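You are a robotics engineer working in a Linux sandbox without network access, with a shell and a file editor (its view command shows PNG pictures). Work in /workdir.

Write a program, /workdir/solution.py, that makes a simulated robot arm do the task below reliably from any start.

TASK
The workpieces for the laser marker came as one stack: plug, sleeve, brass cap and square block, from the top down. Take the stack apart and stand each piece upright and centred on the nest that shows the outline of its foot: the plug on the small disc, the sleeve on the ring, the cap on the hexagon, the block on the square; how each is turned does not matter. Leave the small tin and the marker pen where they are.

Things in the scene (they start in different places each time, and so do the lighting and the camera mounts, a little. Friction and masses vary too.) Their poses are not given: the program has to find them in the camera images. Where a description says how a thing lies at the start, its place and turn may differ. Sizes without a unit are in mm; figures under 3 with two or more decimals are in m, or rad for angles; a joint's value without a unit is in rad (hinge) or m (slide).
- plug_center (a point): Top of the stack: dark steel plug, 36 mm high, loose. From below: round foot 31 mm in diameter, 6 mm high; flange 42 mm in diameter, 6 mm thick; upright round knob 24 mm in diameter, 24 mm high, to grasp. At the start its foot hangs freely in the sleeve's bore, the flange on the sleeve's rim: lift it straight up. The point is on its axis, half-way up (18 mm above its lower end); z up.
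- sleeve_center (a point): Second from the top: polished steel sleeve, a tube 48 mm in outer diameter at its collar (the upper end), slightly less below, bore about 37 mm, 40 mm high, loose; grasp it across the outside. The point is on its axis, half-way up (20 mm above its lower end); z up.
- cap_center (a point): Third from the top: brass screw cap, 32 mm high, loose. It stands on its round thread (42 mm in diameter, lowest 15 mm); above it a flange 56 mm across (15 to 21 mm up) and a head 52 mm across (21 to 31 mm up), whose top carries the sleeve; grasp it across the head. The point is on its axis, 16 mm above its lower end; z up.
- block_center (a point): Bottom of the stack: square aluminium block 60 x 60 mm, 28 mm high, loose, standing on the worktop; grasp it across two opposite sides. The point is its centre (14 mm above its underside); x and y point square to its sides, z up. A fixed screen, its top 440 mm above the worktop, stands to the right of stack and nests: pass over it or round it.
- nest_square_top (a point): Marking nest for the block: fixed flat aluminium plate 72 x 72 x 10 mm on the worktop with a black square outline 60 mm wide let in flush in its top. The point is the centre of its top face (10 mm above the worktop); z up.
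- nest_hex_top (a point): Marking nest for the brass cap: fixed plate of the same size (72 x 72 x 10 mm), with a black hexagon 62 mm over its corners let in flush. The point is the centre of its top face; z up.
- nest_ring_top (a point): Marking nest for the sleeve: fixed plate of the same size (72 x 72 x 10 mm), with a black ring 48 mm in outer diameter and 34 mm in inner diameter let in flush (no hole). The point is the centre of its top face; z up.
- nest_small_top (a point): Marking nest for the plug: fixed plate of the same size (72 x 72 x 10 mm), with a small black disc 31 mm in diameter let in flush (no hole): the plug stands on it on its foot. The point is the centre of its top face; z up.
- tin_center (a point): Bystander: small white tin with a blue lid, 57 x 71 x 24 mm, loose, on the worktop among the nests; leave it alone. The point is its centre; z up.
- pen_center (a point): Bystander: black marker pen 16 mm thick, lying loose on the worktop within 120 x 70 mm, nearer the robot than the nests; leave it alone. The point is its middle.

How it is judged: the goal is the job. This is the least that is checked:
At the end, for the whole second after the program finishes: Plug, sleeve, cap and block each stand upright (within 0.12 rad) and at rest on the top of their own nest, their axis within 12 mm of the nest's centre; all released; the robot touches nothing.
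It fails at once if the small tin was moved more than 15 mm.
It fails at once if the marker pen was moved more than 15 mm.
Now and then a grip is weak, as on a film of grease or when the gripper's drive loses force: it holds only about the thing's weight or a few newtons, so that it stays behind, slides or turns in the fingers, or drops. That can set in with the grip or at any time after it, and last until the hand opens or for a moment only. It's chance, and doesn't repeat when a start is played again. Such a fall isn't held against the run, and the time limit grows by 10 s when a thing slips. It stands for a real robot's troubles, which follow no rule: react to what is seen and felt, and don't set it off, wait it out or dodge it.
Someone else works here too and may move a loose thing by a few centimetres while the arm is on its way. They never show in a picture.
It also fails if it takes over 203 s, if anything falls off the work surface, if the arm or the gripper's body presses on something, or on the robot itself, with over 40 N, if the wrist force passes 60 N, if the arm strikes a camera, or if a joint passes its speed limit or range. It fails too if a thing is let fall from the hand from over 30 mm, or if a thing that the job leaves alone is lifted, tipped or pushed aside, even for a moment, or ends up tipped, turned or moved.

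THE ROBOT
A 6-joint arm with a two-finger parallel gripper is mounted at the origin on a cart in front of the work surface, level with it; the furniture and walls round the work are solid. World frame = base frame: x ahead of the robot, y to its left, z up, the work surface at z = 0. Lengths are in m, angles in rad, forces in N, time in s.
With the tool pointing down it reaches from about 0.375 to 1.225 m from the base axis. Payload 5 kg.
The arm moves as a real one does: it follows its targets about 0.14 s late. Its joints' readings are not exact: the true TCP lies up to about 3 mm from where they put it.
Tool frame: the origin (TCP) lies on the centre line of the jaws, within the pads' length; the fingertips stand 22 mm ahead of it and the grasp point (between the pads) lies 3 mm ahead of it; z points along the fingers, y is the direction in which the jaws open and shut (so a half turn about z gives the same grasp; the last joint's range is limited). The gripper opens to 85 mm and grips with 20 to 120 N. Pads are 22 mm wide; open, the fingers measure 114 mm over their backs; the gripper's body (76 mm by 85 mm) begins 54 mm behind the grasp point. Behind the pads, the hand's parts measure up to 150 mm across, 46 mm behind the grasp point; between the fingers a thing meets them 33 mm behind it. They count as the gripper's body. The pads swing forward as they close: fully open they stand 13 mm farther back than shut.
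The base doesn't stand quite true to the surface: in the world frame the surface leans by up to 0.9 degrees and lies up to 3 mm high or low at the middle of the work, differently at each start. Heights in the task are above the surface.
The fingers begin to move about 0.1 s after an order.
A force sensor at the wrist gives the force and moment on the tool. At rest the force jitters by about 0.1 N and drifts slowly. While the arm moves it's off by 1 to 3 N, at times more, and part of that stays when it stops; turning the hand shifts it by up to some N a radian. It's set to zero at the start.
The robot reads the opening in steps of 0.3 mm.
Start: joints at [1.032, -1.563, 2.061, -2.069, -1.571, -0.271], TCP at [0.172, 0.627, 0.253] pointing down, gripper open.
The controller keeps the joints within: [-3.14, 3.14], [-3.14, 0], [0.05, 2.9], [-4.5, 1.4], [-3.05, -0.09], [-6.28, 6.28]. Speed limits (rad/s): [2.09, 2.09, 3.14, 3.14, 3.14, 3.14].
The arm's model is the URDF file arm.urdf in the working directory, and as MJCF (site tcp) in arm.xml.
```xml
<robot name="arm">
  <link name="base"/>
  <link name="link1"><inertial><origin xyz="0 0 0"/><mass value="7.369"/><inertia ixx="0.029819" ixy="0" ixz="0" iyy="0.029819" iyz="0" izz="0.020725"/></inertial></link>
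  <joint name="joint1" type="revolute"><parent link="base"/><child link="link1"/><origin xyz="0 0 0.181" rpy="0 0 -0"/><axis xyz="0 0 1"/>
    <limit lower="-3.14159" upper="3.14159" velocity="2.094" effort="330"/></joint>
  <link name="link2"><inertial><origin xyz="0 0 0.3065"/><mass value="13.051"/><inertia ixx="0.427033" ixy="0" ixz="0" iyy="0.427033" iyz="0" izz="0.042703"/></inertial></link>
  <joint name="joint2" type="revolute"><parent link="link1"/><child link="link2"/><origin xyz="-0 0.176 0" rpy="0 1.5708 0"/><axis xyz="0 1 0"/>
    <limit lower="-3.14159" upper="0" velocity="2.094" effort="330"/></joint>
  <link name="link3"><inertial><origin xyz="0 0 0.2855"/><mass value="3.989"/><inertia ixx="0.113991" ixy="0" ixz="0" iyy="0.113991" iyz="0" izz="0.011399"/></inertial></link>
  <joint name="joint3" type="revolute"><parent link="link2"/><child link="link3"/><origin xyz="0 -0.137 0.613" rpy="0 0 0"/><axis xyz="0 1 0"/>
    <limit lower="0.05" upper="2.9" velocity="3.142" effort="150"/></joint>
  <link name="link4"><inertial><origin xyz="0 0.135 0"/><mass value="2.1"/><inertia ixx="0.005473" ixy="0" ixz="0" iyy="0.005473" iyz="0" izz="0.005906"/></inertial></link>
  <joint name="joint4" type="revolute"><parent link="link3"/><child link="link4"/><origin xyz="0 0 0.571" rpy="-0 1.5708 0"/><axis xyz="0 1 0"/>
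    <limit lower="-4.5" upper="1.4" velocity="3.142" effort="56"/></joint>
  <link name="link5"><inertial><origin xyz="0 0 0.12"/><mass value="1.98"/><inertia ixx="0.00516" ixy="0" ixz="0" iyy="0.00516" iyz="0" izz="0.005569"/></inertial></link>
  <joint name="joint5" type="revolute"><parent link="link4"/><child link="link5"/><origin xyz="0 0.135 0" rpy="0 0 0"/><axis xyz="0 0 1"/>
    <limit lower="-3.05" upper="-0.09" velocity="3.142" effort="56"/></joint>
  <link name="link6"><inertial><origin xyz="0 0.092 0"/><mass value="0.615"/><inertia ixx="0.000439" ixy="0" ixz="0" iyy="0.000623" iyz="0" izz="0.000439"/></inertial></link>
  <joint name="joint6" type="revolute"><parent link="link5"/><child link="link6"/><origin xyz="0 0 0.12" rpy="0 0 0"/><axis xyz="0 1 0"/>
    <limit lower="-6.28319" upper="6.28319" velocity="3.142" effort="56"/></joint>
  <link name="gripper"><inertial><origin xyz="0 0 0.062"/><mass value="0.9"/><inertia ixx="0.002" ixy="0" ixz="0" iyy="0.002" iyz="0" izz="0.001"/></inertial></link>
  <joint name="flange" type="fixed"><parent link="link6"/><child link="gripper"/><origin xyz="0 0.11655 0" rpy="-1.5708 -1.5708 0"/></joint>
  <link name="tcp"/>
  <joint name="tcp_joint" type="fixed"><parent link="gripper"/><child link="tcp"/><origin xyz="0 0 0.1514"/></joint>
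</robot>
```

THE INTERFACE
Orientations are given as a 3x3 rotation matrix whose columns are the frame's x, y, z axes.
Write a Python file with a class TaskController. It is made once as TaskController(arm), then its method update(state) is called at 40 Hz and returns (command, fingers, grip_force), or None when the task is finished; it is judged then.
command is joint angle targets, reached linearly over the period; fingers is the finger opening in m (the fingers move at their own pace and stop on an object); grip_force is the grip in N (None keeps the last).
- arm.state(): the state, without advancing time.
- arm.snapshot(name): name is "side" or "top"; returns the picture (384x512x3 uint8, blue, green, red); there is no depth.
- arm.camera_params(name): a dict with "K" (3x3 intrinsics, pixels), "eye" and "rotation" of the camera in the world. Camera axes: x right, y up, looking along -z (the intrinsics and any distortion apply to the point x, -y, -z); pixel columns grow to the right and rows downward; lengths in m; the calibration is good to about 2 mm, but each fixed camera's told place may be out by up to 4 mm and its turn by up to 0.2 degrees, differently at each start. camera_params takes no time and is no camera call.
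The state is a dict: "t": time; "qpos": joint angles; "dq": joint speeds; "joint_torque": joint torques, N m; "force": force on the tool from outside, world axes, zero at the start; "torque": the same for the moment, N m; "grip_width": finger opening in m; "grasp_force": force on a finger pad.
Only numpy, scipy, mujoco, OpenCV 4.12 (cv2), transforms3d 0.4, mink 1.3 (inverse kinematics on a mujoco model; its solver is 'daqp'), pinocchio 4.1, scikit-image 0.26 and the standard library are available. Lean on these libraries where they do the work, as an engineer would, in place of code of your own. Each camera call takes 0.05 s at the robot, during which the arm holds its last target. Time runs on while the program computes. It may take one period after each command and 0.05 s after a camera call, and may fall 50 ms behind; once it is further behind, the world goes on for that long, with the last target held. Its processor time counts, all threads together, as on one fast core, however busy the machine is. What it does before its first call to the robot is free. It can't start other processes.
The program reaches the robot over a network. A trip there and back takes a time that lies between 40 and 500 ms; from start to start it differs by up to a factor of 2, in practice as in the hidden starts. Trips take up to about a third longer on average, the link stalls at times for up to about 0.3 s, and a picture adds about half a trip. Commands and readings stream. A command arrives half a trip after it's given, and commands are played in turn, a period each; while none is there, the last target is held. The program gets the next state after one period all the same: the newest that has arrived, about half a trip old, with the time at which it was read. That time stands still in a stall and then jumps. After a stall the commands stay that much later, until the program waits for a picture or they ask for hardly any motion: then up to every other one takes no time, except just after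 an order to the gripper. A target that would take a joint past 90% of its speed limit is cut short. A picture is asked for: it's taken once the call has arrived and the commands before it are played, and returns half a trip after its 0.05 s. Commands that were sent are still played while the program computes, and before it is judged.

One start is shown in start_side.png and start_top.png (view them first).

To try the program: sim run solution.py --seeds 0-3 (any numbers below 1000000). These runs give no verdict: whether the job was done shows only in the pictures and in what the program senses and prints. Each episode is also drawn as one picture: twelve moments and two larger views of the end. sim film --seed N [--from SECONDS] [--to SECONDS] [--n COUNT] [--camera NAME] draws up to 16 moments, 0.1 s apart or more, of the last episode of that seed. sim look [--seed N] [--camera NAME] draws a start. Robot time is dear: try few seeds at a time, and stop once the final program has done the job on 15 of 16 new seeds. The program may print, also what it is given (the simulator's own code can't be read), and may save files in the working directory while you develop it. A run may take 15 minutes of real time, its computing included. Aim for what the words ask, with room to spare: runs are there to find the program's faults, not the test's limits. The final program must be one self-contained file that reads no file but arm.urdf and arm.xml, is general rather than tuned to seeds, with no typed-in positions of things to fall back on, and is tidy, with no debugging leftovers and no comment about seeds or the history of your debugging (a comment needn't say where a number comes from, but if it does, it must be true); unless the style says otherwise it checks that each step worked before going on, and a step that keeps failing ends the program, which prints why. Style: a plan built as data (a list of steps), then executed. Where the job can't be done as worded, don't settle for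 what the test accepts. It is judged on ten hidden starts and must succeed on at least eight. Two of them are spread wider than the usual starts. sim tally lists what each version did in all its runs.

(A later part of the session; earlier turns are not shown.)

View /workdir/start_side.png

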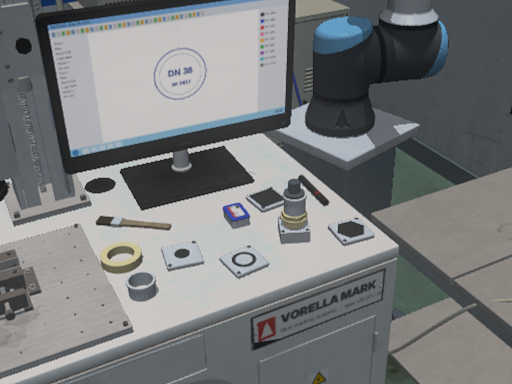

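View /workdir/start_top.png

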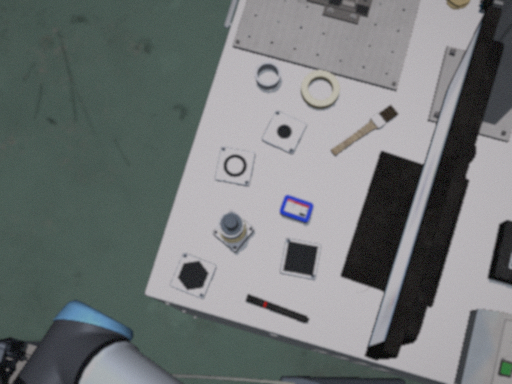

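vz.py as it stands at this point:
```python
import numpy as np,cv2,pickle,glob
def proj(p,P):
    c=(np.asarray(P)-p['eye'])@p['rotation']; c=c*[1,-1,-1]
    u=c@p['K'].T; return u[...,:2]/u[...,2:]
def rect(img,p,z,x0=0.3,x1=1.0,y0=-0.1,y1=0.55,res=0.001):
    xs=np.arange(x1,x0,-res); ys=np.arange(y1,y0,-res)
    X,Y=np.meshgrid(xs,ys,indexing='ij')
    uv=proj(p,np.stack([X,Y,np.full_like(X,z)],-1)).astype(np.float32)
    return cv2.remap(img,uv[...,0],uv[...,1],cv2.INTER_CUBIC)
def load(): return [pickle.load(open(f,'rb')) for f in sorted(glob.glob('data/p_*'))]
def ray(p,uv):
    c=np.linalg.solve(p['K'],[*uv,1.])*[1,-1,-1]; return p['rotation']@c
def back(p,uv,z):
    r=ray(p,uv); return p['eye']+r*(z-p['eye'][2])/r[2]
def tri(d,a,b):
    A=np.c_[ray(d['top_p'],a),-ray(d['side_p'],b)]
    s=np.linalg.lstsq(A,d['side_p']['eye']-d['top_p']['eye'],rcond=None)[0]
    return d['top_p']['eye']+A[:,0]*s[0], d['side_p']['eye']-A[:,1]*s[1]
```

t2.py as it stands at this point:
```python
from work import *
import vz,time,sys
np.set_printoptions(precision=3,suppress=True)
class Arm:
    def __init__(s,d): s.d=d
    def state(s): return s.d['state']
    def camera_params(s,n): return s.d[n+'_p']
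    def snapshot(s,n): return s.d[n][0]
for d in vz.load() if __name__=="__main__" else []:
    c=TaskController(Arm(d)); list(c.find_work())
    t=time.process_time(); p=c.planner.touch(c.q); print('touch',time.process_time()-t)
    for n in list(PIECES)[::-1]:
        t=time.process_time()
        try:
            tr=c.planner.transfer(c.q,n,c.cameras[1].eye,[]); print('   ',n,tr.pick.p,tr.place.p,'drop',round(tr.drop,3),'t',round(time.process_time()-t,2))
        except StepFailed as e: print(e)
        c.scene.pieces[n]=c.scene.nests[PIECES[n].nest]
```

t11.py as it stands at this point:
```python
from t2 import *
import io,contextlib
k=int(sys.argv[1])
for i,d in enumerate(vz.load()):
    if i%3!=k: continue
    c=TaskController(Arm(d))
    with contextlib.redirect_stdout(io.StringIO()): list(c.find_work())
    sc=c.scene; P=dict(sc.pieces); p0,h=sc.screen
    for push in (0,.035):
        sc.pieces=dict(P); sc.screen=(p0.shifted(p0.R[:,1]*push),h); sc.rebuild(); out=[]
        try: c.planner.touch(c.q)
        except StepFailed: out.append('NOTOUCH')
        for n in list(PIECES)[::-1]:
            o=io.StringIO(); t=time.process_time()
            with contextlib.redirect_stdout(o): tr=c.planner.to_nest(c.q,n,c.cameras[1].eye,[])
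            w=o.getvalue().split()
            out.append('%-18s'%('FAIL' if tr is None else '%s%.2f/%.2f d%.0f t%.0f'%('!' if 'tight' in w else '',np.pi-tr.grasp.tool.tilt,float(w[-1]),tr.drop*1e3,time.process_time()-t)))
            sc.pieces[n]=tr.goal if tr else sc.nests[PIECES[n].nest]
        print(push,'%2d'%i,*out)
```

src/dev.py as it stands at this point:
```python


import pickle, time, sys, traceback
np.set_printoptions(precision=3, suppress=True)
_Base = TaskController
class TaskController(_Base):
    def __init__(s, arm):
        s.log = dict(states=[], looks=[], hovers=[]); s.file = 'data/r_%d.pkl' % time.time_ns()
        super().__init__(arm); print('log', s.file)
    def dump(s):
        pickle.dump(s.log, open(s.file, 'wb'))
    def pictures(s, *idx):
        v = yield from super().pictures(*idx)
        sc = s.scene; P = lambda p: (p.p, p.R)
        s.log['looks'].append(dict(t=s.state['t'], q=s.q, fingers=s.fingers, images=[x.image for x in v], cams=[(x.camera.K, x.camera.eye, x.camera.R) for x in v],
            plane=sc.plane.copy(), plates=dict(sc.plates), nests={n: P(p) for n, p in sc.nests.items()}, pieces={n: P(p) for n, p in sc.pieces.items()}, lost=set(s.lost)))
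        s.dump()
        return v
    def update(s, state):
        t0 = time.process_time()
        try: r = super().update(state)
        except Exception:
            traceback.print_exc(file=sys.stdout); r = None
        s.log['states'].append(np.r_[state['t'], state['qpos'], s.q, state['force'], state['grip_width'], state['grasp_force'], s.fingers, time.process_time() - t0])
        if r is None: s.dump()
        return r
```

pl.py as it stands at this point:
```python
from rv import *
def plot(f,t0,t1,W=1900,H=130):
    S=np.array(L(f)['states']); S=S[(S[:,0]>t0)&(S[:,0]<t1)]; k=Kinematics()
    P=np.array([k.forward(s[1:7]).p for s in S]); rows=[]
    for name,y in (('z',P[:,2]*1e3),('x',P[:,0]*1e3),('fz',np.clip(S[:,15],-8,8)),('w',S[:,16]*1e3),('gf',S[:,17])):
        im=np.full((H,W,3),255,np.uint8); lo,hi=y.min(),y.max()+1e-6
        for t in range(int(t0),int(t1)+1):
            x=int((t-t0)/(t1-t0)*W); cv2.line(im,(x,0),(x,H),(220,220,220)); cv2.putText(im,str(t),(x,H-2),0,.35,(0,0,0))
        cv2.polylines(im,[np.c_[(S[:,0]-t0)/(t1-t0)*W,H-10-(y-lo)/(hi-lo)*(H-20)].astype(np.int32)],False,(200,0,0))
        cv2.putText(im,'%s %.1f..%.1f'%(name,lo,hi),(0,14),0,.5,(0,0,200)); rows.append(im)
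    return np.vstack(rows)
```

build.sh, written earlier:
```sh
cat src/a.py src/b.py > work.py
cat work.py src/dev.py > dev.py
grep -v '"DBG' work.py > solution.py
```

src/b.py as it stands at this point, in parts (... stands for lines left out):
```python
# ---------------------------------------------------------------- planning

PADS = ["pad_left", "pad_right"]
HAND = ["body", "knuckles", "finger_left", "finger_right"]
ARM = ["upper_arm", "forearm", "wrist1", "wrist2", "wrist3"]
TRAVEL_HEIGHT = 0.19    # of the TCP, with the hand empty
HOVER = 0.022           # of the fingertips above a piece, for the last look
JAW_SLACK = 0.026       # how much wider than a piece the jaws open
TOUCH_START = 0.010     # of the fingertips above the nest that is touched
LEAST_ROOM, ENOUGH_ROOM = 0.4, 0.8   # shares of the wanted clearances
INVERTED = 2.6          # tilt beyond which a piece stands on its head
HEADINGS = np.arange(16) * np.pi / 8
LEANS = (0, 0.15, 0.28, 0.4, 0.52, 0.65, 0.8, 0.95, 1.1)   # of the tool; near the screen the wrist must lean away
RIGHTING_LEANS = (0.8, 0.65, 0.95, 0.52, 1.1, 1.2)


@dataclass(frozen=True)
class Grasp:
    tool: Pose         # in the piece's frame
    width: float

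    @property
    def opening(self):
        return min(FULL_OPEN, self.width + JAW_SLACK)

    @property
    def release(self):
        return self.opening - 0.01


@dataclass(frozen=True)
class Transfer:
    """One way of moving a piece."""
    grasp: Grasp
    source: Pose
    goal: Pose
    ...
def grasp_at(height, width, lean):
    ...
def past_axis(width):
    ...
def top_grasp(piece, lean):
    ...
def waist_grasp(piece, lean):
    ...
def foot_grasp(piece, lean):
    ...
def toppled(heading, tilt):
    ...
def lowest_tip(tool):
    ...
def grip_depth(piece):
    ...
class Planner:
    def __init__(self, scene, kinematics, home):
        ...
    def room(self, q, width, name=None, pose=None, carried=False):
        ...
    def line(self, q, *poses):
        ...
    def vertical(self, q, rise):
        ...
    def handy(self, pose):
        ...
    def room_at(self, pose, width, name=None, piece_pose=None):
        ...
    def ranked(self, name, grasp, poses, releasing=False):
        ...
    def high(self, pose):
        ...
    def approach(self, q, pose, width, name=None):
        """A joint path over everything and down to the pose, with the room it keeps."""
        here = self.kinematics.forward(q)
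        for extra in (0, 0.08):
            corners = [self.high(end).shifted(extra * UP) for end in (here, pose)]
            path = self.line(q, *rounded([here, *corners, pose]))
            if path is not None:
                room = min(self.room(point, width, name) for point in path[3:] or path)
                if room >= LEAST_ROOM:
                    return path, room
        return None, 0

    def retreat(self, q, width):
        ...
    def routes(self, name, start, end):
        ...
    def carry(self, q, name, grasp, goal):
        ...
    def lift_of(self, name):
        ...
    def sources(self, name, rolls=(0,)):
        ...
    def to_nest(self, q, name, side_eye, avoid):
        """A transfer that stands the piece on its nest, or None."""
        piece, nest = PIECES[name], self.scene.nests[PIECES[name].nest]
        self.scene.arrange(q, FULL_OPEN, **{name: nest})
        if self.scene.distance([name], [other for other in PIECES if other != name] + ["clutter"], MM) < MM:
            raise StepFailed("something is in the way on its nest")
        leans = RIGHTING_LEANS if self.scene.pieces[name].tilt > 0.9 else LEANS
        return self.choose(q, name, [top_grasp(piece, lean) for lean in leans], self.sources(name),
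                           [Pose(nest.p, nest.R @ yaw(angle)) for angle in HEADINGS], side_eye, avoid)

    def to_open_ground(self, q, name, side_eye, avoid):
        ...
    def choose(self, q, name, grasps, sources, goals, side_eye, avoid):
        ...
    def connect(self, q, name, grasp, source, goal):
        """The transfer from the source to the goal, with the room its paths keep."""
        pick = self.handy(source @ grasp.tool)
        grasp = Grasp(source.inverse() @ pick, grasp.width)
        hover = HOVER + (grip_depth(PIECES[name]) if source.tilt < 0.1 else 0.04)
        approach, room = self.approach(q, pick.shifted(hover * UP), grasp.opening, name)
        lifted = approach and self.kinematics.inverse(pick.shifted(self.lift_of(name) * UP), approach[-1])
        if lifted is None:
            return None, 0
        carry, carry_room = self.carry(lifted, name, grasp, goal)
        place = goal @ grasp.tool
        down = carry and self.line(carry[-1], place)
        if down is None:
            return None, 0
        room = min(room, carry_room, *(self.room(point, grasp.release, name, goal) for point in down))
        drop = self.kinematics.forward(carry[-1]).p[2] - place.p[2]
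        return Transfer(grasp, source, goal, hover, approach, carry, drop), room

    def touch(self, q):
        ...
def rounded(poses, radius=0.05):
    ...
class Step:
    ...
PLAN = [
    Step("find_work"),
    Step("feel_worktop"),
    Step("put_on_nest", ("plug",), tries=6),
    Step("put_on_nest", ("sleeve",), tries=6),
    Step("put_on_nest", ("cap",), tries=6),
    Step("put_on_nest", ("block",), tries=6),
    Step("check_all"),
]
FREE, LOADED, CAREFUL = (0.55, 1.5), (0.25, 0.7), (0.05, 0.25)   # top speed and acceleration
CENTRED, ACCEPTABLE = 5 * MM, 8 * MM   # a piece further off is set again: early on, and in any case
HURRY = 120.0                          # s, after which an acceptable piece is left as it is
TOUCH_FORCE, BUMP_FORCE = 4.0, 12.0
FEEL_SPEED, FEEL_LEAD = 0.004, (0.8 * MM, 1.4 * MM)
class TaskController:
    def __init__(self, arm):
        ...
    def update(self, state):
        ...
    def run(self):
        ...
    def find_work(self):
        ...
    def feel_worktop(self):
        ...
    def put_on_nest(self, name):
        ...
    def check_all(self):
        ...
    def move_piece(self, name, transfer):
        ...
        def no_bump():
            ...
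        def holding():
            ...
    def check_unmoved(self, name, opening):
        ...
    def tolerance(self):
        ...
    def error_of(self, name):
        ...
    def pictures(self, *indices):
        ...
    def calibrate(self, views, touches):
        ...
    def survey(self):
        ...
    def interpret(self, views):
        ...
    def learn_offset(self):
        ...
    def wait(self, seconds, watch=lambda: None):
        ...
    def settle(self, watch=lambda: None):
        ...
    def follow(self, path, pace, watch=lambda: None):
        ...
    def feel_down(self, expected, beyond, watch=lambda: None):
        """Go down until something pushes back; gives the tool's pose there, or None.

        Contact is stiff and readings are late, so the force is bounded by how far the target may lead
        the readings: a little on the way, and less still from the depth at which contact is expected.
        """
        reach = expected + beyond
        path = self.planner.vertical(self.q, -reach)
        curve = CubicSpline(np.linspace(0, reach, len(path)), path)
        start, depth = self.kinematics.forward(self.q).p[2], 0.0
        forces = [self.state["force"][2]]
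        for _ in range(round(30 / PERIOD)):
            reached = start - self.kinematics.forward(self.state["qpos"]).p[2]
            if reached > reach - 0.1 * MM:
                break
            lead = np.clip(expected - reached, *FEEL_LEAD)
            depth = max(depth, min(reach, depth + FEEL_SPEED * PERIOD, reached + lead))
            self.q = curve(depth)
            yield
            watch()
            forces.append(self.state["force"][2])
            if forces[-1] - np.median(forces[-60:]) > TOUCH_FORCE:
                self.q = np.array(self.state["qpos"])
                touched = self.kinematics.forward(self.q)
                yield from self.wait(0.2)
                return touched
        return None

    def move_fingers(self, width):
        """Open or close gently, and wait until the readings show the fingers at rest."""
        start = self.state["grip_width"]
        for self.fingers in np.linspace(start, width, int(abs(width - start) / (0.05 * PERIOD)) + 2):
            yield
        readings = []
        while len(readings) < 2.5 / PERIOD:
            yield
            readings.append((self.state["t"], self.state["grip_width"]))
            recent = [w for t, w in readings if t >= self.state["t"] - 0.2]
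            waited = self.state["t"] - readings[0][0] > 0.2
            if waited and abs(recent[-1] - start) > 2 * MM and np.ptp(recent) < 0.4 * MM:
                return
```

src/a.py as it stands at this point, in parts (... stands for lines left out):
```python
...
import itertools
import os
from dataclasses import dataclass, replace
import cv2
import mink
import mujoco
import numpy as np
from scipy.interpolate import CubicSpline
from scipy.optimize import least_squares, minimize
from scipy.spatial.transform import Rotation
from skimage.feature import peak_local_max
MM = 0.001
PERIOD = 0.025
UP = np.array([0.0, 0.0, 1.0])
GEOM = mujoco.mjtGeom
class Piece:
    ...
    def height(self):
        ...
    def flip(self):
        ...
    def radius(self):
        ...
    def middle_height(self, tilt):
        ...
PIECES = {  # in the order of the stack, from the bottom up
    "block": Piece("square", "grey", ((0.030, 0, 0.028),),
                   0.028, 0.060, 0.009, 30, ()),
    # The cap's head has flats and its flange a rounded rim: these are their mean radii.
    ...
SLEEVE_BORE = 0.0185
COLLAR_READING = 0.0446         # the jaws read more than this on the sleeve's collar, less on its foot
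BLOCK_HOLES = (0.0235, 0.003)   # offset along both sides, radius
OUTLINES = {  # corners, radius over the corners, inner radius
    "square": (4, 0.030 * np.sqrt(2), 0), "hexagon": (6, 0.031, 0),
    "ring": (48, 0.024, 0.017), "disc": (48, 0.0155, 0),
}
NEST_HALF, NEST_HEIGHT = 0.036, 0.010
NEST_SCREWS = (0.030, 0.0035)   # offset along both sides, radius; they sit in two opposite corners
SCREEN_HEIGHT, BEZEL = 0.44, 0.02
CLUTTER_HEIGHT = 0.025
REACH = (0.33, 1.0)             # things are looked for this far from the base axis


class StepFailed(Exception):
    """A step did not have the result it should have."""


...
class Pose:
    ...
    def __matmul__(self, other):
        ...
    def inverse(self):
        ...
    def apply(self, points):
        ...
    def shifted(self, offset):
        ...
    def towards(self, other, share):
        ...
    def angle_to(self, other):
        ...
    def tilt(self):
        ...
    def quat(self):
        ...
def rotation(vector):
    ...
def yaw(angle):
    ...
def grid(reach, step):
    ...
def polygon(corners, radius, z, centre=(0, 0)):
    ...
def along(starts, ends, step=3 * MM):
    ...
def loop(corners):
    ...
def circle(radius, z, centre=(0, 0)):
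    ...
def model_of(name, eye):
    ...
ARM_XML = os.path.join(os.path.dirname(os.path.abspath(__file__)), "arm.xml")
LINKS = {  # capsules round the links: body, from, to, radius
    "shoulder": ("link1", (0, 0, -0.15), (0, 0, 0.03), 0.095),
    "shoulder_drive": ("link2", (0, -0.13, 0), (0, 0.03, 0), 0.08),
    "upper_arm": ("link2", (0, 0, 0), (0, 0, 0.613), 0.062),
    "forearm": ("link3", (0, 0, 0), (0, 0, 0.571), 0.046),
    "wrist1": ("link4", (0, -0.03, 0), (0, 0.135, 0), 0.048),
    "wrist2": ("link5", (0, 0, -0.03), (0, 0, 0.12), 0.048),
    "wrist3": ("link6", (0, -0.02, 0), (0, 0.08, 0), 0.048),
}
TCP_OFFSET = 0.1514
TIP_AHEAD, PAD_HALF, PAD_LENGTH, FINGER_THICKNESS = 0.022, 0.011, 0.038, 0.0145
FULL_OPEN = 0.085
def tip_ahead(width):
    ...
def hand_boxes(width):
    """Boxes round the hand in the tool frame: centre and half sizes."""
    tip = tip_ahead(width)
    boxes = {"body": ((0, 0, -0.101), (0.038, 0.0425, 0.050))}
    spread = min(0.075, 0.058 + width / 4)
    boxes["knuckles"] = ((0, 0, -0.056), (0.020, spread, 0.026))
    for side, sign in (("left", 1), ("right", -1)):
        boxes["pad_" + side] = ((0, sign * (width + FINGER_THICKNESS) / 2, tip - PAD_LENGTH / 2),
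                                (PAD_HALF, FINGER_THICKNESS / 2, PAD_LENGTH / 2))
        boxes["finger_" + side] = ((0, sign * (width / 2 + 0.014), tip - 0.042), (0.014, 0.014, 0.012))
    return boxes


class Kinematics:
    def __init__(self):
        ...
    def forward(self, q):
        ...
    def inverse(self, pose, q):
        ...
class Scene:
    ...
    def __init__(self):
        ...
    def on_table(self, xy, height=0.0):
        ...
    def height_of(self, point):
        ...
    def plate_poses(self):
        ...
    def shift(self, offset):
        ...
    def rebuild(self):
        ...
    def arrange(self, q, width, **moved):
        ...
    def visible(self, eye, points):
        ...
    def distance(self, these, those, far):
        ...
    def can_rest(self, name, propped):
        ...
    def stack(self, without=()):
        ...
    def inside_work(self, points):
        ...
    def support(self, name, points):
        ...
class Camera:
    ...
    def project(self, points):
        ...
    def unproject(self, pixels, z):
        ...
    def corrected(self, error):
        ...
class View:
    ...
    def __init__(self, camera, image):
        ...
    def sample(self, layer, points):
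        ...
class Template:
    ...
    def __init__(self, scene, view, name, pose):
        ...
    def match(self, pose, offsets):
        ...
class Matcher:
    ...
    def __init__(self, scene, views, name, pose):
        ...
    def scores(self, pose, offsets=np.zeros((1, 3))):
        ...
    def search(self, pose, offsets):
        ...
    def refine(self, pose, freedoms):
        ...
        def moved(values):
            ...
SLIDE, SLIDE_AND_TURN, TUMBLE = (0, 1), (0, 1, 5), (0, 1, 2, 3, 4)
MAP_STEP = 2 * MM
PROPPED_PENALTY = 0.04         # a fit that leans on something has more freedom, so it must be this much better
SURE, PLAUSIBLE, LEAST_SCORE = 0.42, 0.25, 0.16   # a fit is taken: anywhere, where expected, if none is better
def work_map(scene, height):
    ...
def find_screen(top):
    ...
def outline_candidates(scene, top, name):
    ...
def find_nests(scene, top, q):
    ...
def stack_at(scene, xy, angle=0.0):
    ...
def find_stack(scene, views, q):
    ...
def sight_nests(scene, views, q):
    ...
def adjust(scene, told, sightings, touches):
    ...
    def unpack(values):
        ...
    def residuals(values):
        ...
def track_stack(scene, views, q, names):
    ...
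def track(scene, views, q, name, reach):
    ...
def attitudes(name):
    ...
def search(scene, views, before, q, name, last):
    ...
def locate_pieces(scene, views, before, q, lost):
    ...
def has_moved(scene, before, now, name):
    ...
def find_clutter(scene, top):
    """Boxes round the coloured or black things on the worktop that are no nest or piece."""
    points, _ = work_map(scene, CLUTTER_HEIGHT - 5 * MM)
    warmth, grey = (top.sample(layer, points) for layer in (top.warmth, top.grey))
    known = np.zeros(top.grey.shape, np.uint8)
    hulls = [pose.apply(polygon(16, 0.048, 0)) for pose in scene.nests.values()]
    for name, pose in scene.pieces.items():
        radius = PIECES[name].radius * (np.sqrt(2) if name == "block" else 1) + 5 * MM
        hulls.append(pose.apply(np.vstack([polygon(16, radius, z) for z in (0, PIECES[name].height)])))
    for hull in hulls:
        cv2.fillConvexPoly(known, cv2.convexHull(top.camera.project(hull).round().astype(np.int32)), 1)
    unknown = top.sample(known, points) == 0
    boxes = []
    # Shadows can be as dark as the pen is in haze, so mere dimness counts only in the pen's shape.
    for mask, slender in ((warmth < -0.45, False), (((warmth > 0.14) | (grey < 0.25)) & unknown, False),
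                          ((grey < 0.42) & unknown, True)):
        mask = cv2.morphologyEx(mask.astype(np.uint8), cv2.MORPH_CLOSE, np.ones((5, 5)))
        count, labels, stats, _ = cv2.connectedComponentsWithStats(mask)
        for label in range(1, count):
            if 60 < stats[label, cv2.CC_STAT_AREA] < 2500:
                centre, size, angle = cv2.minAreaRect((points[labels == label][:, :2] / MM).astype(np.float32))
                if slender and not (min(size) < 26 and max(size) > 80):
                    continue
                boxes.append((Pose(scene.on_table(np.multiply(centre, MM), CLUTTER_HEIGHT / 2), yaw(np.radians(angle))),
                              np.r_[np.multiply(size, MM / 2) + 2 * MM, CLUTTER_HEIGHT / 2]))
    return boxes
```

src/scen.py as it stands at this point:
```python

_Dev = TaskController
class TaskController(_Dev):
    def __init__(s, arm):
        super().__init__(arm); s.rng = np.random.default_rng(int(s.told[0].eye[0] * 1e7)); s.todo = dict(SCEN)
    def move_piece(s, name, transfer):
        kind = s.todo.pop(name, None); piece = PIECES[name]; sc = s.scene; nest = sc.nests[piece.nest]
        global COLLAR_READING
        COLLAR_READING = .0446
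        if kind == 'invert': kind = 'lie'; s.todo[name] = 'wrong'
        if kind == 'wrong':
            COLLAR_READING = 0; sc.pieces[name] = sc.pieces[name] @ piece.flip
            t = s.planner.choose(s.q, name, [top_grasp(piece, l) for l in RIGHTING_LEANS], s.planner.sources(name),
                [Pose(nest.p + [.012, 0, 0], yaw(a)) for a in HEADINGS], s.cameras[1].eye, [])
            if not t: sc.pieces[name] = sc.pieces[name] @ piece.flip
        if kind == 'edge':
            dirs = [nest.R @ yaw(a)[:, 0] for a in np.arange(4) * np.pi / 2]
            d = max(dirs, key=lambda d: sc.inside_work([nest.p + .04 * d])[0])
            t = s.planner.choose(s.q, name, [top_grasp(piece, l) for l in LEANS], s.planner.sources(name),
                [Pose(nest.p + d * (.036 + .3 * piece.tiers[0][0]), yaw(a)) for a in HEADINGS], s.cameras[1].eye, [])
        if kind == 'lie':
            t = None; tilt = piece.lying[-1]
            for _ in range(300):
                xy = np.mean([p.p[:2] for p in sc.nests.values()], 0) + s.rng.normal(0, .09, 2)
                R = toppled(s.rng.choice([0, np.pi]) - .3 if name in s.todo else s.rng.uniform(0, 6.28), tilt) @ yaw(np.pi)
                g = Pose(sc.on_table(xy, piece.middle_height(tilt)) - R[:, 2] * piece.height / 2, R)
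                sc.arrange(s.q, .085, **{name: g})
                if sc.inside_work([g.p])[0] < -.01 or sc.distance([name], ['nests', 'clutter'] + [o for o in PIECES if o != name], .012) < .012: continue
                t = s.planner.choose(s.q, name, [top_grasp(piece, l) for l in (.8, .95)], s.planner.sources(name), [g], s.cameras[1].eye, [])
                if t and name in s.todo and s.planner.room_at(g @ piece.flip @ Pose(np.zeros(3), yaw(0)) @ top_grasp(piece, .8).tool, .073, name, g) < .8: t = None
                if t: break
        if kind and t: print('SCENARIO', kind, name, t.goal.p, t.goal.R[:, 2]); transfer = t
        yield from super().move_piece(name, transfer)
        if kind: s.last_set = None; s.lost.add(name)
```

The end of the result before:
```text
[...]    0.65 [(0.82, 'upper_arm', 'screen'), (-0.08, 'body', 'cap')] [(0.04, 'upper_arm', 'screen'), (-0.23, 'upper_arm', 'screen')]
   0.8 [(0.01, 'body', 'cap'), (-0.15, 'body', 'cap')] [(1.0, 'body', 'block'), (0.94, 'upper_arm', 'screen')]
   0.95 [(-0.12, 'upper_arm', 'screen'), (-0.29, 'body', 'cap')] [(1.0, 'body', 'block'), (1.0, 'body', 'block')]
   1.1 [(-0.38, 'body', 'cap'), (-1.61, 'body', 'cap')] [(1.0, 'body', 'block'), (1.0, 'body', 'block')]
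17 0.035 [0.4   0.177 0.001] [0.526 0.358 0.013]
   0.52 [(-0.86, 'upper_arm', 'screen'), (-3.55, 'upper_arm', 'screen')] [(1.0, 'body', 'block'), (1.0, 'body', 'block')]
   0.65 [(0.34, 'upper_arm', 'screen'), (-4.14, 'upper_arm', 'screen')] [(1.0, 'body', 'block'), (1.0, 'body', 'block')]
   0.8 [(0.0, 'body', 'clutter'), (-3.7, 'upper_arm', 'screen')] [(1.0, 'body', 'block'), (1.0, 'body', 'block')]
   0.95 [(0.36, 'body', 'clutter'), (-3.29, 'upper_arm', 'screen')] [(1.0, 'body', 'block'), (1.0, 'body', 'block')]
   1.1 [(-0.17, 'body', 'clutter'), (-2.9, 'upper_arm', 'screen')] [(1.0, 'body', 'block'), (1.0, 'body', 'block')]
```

```bash
cd /workdir; python - <<'E'
s=open('src/b.py').read()
s=s.replace('''    width: float

    @property
    def opening(self):
        return min(FULL_OPEN, self.width + JAW_SLACK)

    @property
    def release(self):
        return self.opening - 0.01
''','''    width: float
    slack: float = WIDE

    @property
    def opening(self):
        return min(FULL_OPEN, self.width + self.slack)

    @property
    def release(self):
        return self.width + NARROW
''')
s=s.replace("JAW_SLACK = 0.026       # how much wider than a piece the jaws open\n","WIDE, NARROW = 0.026, 0.015   # how much wider than a piece the jaws open: as a rule, and in a tight spot\n")
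s=s.replace('''        return self.choose(q, name, [top_grasp(piece, lean) for lean in leans], self.sources(name),
''','''        grasps = [replace(top_grasp(piece, lean), slack=slack) for slack in (WIDE, NARROW) for lean in leans]
        return self.choose(q, name, grasps, self.sources(name),
''')
s=s.replace("grasp = Grasp(source.inverse() @ pick, grasp.width)","grasp = replace(grasp, tool=source.inverse() @ pick)")
open('src/b.py','w').write(s)
s=open('src/a.py').read()
a=s.index("                if slender and not"); b=s.index("    return boxes\n",a)
s=s[:a]+'''                pen_like = min(size) < 26 and max(size) > 80
                height = PEN_HEIGHT if pen_like else TIN_HEIGHT
                if pen_like or not only_pens:
                    pose = Pose(scene.on_table(np.multiply(centre, MM), height / 2), yaw(np.radians(angle)))
                    boxes.append((pose, np.r_[np.multiply(size, MM / 2) + 2 * MM, height / 2]))
'''+s[b:]
s=s.replace("for mask, slender in ((","for mask, only_pens in ((").replace("                          ((grey < 0.42)","                            ((grey < 0.42)")
s=s.replace("CLUTTER_HEIGHT = 0.025\n","TIN_HEIGHT, PEN_HEIGHT = 0.025, 0.017   # any other clutter is taken to be as high as the tin\n").replace("CLUTTER_HEIGHT - 5 * MM","TIN_HEIGHT - 5 * MM")
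open('src/a.py','w').write(s)
s=open('src/scen.py').read()
s=s.replace("s.rng.choice([0, np.pi]) - .3 if name in s.todo else ","")
a=s.index("                t = s.planner.choose(s.q, name, [top_grasp(piece, l) for l in (.8"); b=s.index("                if t: break")
s=s[:a]+'''                if name in s.todo and min(s.planner.room_at(Pose(p.p, toppled(np.arctan2(p.R[1,2],p.R[0,2]), p.tilt) @ yaw(np.pi)) @ top_grasp(piece, .8).tool, .073, name, p) for p in (g, g @ piece.flip)) < .9: continue
                t = s.planner.choose(s.q, name, [top_grasp(piece, l) for l in (.8, .95)], s.planner.sources(name), [g], s.cameras[1].eye, [])
'''+s[b:]
s=s.replace("range(300)","range(900)")
open('src/scen.py','w').write(s)
E
sh build.sh; mk(){ (cat dev.py; echo "SCEN=$2"; echo "$3"; cat src/scen.py) > $1; };  mk scenB.py "{'sleeve':'invert'}" "del PLAN[4:]"
cat > t13.py <<'E'
from scenB import *
import vz
from t2 import Arm
for i in (30,31,32):
    c=TaskController(Arm(vz.load()[i])); c.dump=lambda:None; list(c.find_work()); sc=c.scene; sc.pieces['plug']=sc.nests['disc']
    t=c.planner.to_nest(c.q,'sleeve',c.cameras[1].eye,[]); next(c.move_piece('sleeve',t))
    sc.pieces['sleeve']=sc.nests['ring'].shifted([.012,0,0])@PIECES['sleeve'].flip
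    print(i,'inverted plan',bool(c.planner.to_nest(c.home,'sleeve',c.cameras[1].eye,[])),bool(c.planner.to_open_ground(c.home,'sleeve',c.cameras[1].eye,[])))
E
export OMP_NUM_THREADS=1; for k in 0 1 2; do python t11.py $k > o$k & done; python t13.py | grep -v 'seen\|None'; wait; sort -n o0 o1 o2 | grep 'NOT\|FAIL\|!\|0.95/\|1.10/'
```

```text
log data/r_1799222291676099546.pkl
DBG plan sleeve lean 0.65 room 1.0
DBG plan sleeve lean 0.8 room 0.91
SCENARIO lie sleeve [0.467 0.351 0.02 ] [ 0.878 -0.477  0.041]
DBG plan sleeve lean 2.34 room 0.89
30 inverted plan False True
log data/r_1799222301849965005.pkl
DBG plan sleeve lean 0.15 room 0.99
DBG plan sleeve lean 2.34 room 1.0
31 inverted plan False True
log data/r_1799222305612903482.pkl
DBG plan sleeve lean 0.15 room 0.89
DBG plan sleeve lean 2.34 room 1.0
32 inverted plan False True
0.035  6 0.40/1.00 d55 t1   0.52/1.00 d24 t0   0.28/1.00 d21 t0   FAIL              
0.035  8 0.40/1.00 d24 t0   0.40/1.00 d37 t0   0.40/0.80 d16 t0   0.95/0.89 d24 t1  
0.035 13 0.40/1.00 d44 t1   0.15/0.82 d24 t0   0.28/1.00 d15 t0   !0.95/0.53 d24 t2 
0.035 22 0.52/1.00 d24 t1   0.95/1.00 d24 t1   0.15/1.00 d14 t0   0.40/0.94 d24 t0  
0.035 30 0.80/1.00 d24 t1   0.80/1.00 d25 t1   0.80/0.83 d13 t1   !0.80/0.48 d84 t0
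```

```bash
cd /workdir; sim run scenB.py --seeds 11 | grep -v 'offset\|lifted\|fits\|None'
```

```text
seed 11: ran (146.04 s, 10.97 s of it while the program computed)
  peaks (forces smoothed over 0.04 s; joint_speed as a share of its limit): {'wrist_N': 23.36, 'joint_speed': 0.69}
  printed:
    log data/r_1799222381757696650.pkl
    DBG seen plug [557.9  85.5  91.8] 0.0 0.45
    DBG touch 0.0009284250827010909
    DBG seen plug [558.   85.9  92.7] 0.0 0.44
    DBG plan plug lean 0.65 room 1.0
    DBG hover plug [0.41 0.42 0.23]
    DBG grip plug 0.022386000000000003 29.29872718756087 [-0.266  0.229  1.124]
    DBG landed 0.001159718699747847 0.022386000000000003
    DBG seen sleeve [559.5  85.   58.7] 0.0 0.53
    DBG seen plug [607.  324.9   8.8] 0.0 0.47
    30.0 s: the plug is seen 3.1 mm from its nest's centre.
    DBG plan sleeve lean 0.65 room 1.0
    DBG plan sleeve lean 0.8 room 0.91
    SCENARIO lie sleeve [0.466 0.353 0.021] [ 0.878 -0.477  0.041]
    DBG hover sleeve [0.4  0.41 0.21]
    DBG grip sleeve 0.045591000000000007 30.31813421199331 [-0.585  0.57   2.621]
    DBG landed -0.0018566789605066955 0.045591000000000007
    DBG seen cap [555.7  87.3  27.7] 0.0 0.59
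    DBG seen plug [605.2 326.6   8.8] 0.0 0.47
    DBG seen sleeve [460.5 349.3  21. ] 1.53 0.32
    58.4 s, put_on_nest sleeve: it is not upright yet
    DBG plan sleeve lean 0.8 room 1.0
    DBG plan sleeve lean 0.8 room 1.0
    SCENARIO wrong sleeve [0.648 0.202 0.009] [0. 0. 1.]
    DBG hover sleeve [0.32 0.32 0.28]
    DBG grip sleeve 0.042315000000000005 30.190947952796705 [-0.858 -0.194  3.752]
    DBG landed 0.0023453178029349403 0.042315000000000005
    DBG seen cap [555.7  87.2  27.7] 0.0 0.59
    DBG seen plug [605.2 326.6   8.8] 0.0 0.48
    DBG seen sleeve [645.1 199.2   9.4] 0.0 0.32
    84.2 s, put_on_nest sleeve: it is 10 mm off centre
    DBG plan sleeve lean 0.15 room 1.0
    DBG hover sleeve [0.27 0.28 0.19]
    DBG grip sleeve 0.042588 30.207322164433208 [-0.285  0.146  4.416]
    93.5 s, put_on_nest sleeve: the fingers feel its foot where its collar seemed to be
    DBG plan sleeve lean 2.34 room 1.0
    DBG hover sleeve [0.35 0.33 0.24]
    DBG grip sleeve 0.042315000000000005 29.968425666738767 [-0.279  0.335  3.149]
    DBG landed -0.0031526142505324747 0.042315000000000005
    DBG seen cap [555.7  87.2  27.7] 0.0 0.59
    DBG seen sleeve [392.1 361.1  30.7] 1.53 0.38
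    DBG seen plug [605.2 326.6   8.8] 0.0 0.47
    119.7 s, put_on_nest sleeve: it is not upright yet
    DBG plan sleeve lean 0.8 room 1.0
    DBG hover sleeve [0.45 0.38 0.39]
    DBG grip sleeve 0.045864 30.921135633163885 [ 0.184 -0.049  1.021]
    DBG landed 0.0018093529486954835 0.045864
    DBG seen cap [555.6  87.3  27.7] 0.0 0.59
    DBG seen sleeve [636.1 197.9   9.4] 0.0 0.44
    DBG seen plug [605.2 326.6   8.8] 0.0 0.47
    144.1 s: the sleeve is seen 4.1 mm from its nest's centre.
    Done after 144.1 s.
seed 11 drawn, picture: /workdir/pics/film_43_11.png
1 run
```

```bash
cd /workdir; python - <<'E'
s=open('src/b.py').read()
a=s.index("        readings = []\n"); 
s=s[:a]+'''        readings = {}
        for _ in range(round(2.5 / PERIOD)):
            yield
            readings[self.state["t"]] = self.state["grip_width"]
            recent = list(readings.values())[-7:]
            if len(recent) == 7 and abs(recent[-1] - start) > 2 * MM and np.ptp(recent) < 0.4 * MM:
                return
'''
s=s.replace("if forces[-1] - np.median(forces[-60:]) > TOUCH_FORCE:","if forces[-1] > min(np.median(forces[-60:]) + TOUCH_FORCE, forces[0] + BUMP_FORCE):")
s=s.replace("                room = min(self.room(point, width, name) for point in path[3:] or path)","                clear = path[3:] or path   # it may start out touching a nest\n                room = min(self.room(point, width, name) for point in clear)")
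open('src/b.py','w').write(s)
E
sh build.sh; sim run dev.py --seeds 100-107 > o1; grep -v 'DBG \(seen\|offset\|lifted\|fits\|plan [a-z]* lean\|hover\|grip\)' o1; grep 'DBG hover' o1 | tr -d '[]' | awk '$5-$6<0.08'
```

```text
seed 100: ran (97.65 s, 7.42 s of it while the program computed)
  peaks (forces smoothed over 0.04 s; joint_speed as a share of its limit): {'wrist_N': 27.39, 'joint_speed': 0.67}
  printed:
    log data/r_1799222788696547613.pkl
    DBG touch 0.001754587827704903
    15.6 s, put_on_nest plug: it has slipped out of the fingers
    DBG landed 0.0008135771885743465 0.022659000000000002
    40.1 s: the plug is seen 4.0 mm from its nest's centre.
    DBG landed 0.0005564558261569597 0.046137000000000004
    60.0 s: the sleeve is seen 1.4 mm from its nest's centre.
    DBG landed -3.536747507153215e-05 0.049959
    76.2 s: the cap is seen 0.3 mm from its nest's centre.
    DBG landed 0.0008644877590048283 0.059241
    95.9 s: the block is seen 3.1 mm from its nest's centre.
    Done after 95.9 s.
seed 101: ran (106.69 s, 8.62 s of it while the program computed)
  peaks (forces smoothed over 0.04 s; joint_speed as a share of its limit): {'wrist_N': 23.06, 'joint_speed': 0.55}
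  printed:
    log data/r_1799222788694632307.pkl
    DBG touch -0.0008992471648664024
    DBG landed 0.0004984000217253676 0.022386000000000003
    28.9 s: the plug is seen 3.1 mm from its nest's centre.
    35.4 s, put_on_nest sleeve: it has slipped out of the fingers
    46.2 s, put_on_nest sleeve: it has slipped out of the fingers
    DBG landed 0.002289860078637157 0.045864
    69.5 s: the sleeve is seen 0.4 mm from its nest's centre.
    DBG landed 0.0012017949252891569 0.049413000000000006
    86.0 s: the cap is seen 1.0 mm from its nest's centre.
    DBG landed 0.00015532484632834603 0.059241
    104.9 s: the block is seen 0.8 mm from its nest's centre.
    Done after 104.9 s.
seed 102: ran (98.09 s, 5.08 s of it while the program computed)
  peaks (forces smoothed over 0.04 s; joint_speed as a share of its limit): {'wrist_N': 27.85, 'joint_speed': 0.49}
  printed:
    log data/r_1799222788921267553.pkl
    DBG touch -0.0027231421038597155
    DBG landed -0.0008948649351341598 0.022386000000000003
    35.1 s: the plug is seen 3.3 mm from its nest's centre.
    DBG landed -0.00023928490338001596 0.046137000000000004
    56.8 s: the sleeve is seen 1.4 mm from its nest's centre.
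    DBG landed -0.0009322233514665323 0.048867
    73.9 s: the cap is seen 0.7 mm from its nest's centre.
    DBG landed 0.0012221037413612176 0.059241
    96.3 s: the block is seen 1.0 mm from its nest's centre.
    Done after 96.3 s.
seed 103: ran (102.97 s, 4.74 s of it while the program computed)
  peaks (forces smoothed over 0.04 s; joint_speed as a share of its limit): {'wrist_N': 32.11, 'joint_speed': 0.64}
  printed:
    log data/r_1799222788743650378.pkl
    DBG touch -0.003053122471294389
    DBG landed 0.0003683227376548512 0.022386000000000003
    35.4 s: the plug is seen 3.4 mm from its nest's centre.
    DBG landed 0.00039376059805525804 0.046137000000000004
    58.7 s: the sleeve is seen 1.5 mm from its nest's centre.
    DBG landed 5.750742503206341e-05 0.04914
    78.3 s: the cap is seen 0.6 mm from its nest's centre.
    DBG landed 0.0007889161822646693 0.059241
    101.0 s: the block is seen 1.6 mm from its nest's centre.
    Done after 101.0 s.
seed 104: ran (86.29 s, 4.89 s of it while the program computed)
  peaks (forces smoothed over 0.04 s; joint_speed as a share of its limit): {'wrist_N': 27.29, 'joint_speed': 0.53}
  printed:
    log data/r_1799223068282806318.pkl
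    DBG touch 0.0005000499824055222
    DBG landed 0.0005424615253441095 0.022386000000000003
    29.3 s: the plug is seen 2.6 mm from its nest's centre.
    DBG landed 0.0010526956796634984 0.045864
    49.6 s: the sleeve is seen 0.4 mm from its nest's centre.
    DBG landed 0.008161927253795283 0.039312
    64.6 s: the cap is seen 2.8 mm from its nest's centre.
    DBG landed 0.0013753371334332617 0.059241
    84.5 s: the block is seen 0.9 mm from its nest's centre.
    Done after 84.5 s.
seed 105: ran (101.51 s, 6.97 s of it while the program computed)
  peaks (forces smoothed over 0.04 s; joint_speed as a share of its limit): {'wrist_N': 22.22, 'joint_speed': 0.56}
  printed:
    log data/r_1799223076220417637.pkl
    DBG touch 0.0014227039763351438
    DBG landed 0.000983079798199657 0.022386000000000003
    30.0 s: the plug is seen 0.8 mm from its nest's centre.
    DBG landed 0.00029991771095776165 0.046137000000000004
    51.1 s: the sleeve is seen 1.4 mm from its nest's centre.
    DBG landed 0.003317463910991393 0.046956000000000005
    67.3 s: the cap is seen 1.4 mm from its nest's centre.
    DBG plan tight block 0.65 0.7557414857970691
    74.6 s, put_on_nest block: it has slipped out of the fingers
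    DBG plan tight block 0.65 0.5364591201659962
    DBG landed -1.0129802815228572e-05 0.059241
    99.7 s: the block is seen 3.4 mm from its nest's centre.
    Done after 99.7 s.
seed 106: ran (113.76 s, 7.38 s of it while the program computed)
  peaks (forces smoothed over 0.04 s; joint_speed as a share of its limit): {'wrist_N': 31.88, 'joint_speed': 0.66}
  printed:
    log data/r_1799223138263745199.pkl
    DBG touch 0.0017919765845475465
    DBG landed 0.0017474509987822698 0.022386000000000003
    29.2 s: the plug is seen 2.4 mm from its nest's centre.
    DBG landed 0.001496290995701366 0.046137000000000004
    50.8 s: the sleeve is seen 1.2 mm from its nest's centre.
    57.6 s, put_on_nest cap: it has slipped out of the fingers
    69.2 s, put_on_nest cap: it has slipped out of the fingers
    DBG landed 0.0007544796113722399 0.048867
    90.9 s: the cap is seen 1.0 mm from its nest's centre.
    DBG landed 0.0020354662065433307 0.059241
    111.8 s: the block is seen 1.0 mm from its nest's centre.
    Done after 111.8 s.
seed 107: ran (79.6 s, 3.88 s of it while the program computed)
  peaks (forces smoothed over 0.04 s; joint_speed as a share of its limit): {'wrist_N': 26.53, 'joint_speed': 0.58}
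  printed:
    log data/r_1799223150486166347.pkl
    DBG touch 0.0017825384315992704
    DBG landed 0.0009416278588879126 0.022659000000000002
    25.6 s: the plug is seen 5.0 mm from its nest's centre.
    DBG landed 0.00055686259555153 0.046137000000000004
    45.0 s: the sleeve is seen 1.2 mm from its nest's centre.
    DBG landed 0.0034237841000452005 0.048321
    59.7 s: the cap is seen 0.9 mm from its nest's centre.
    DBG landed 0.0002971015163264201 0.059241
    77.9 s: the block is seen 0.6 mm from its nest's centre.
    Done after 77.9 s.
seed 100 drawn, picture: /workdir/pics/film_51_100.png
seed 101 drawn, picture: /workdir/pics/film_51_101.png
seed 102 drawn, picture: /workdir/pics/film_51_102.png
seed 103 drawn, picture: /workdir/pics/film_51_103.png
seed 104 drawn, picture: /workdir/pics/film_51_104.png
seed 105 drawn, picture: /workdir/pics/film_51_105.png
seed 106 drawn, picture: /workdir/pics/film_51_106.png
seed 107 drawn, picture: /workdir/pics/film_51_107.png
8 run
    DBG hover block 0.53 0.41 0.35
```

```bash
cd /workdir; grep 'seed 1.*ran\|cap lean\|grip cap' o1; python - <<'E'
from pl import *
import re
t=open('o1').read(); F=re.findall(r'log (\S+)',t)
P=lambda i,a,b: plot(F[i],a,b,660,110)
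cv2.imwrite('a.png',np.vstack([np.hstack([P(4,54,63),P(5,56,66),P(7,49,58)]),np.hstack([P(6,55,60),P(6,66,71),P(1,33,48)])]))
E
sim tally | tail -3
```

View /workdir/a.png

```text
seed 100: ran (97.65 s, 7.42 s of it while the program computed)
    DBG plan cap lean 0.4 room 1.0
    DBG grip cap 0.049413000000000006 40.00048220157623 [-0.914  0.893  8.143]
seed 101: ran (106.69 s, 8.62 s of it while the program computed)
    DBG plan cap lean 0.15 room 0.97
    DBG grip cap 0.049413000000000006 39.7310471534729 [-1.955 -0.431  9.653]
seed 102: ran (98.09 s, 5.08 s of it while the program computed)
    DBG plan cap lean 0.52 room 1.0
    DBG grip cap 0.04914 39.76587474346161 [-1.951  0.929 10.05 ]
seed 103: ran (102.97 s, 4.74 s of it while the program computed)
    DBG plan cap lean 0.28 room 1.0
    DBG grip cap 0.053781 0.0 [ 0.021 -0.257 -0.448]
seed 104: ran (86.29 s, 4.89 s of it while the program computed)
    DBG plan cap lean 0.4 room 0.85
    DBG grip cap 0.04914 39.90865230560303 [-1.276  0.381  8.282]
seed 105: ran (101.51 s, 6.97 s of it while the program computed)
    DBG plan cap lean 0.4 room 0.92
    DBG grip cap 0.048594000000000005 41.13521933555603 [0.819 0.904 1.653]
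seed 106: ran (113.76 s, 7.38 s of it while the program computed)
    DBG plan cap lean 0.65 room 1.0
    DBG grip cap 0.04914 39.932734966278076 [-1.26   1.911  9.228]
    DBG plan cap lean 0.65 room 1.0
    DBG grip cap 0.04914 39.96393442153931 [-1.594  1.823  8.58 ]
    DBG plan cap lean 0.52 room 1.0
    DBG grip cap 0.04914 39.77006793022156 [-1.825  1.126  9.673]
seed 107: ran (79.6 s, 3.88 s of it while the program computed)
    DBG plan cap lean 0.4 room 1.0
    DBG grip cap 0.04914 41.53763294219971 [0.944 0.46  1.804]
version 10, scenB.py: 1 runs, on seeds 11; peak wrist force 23 N, highest fall 0 mm, largest shift of a thing to be left alone 0 mm
version 11, dev.py: 8 runs, on seeds 100-107; peak wrist force 32 N, highest fall 3 mm, largest shift of a thing to be left alone 0 mm
The program as it stands hasn't run.
```

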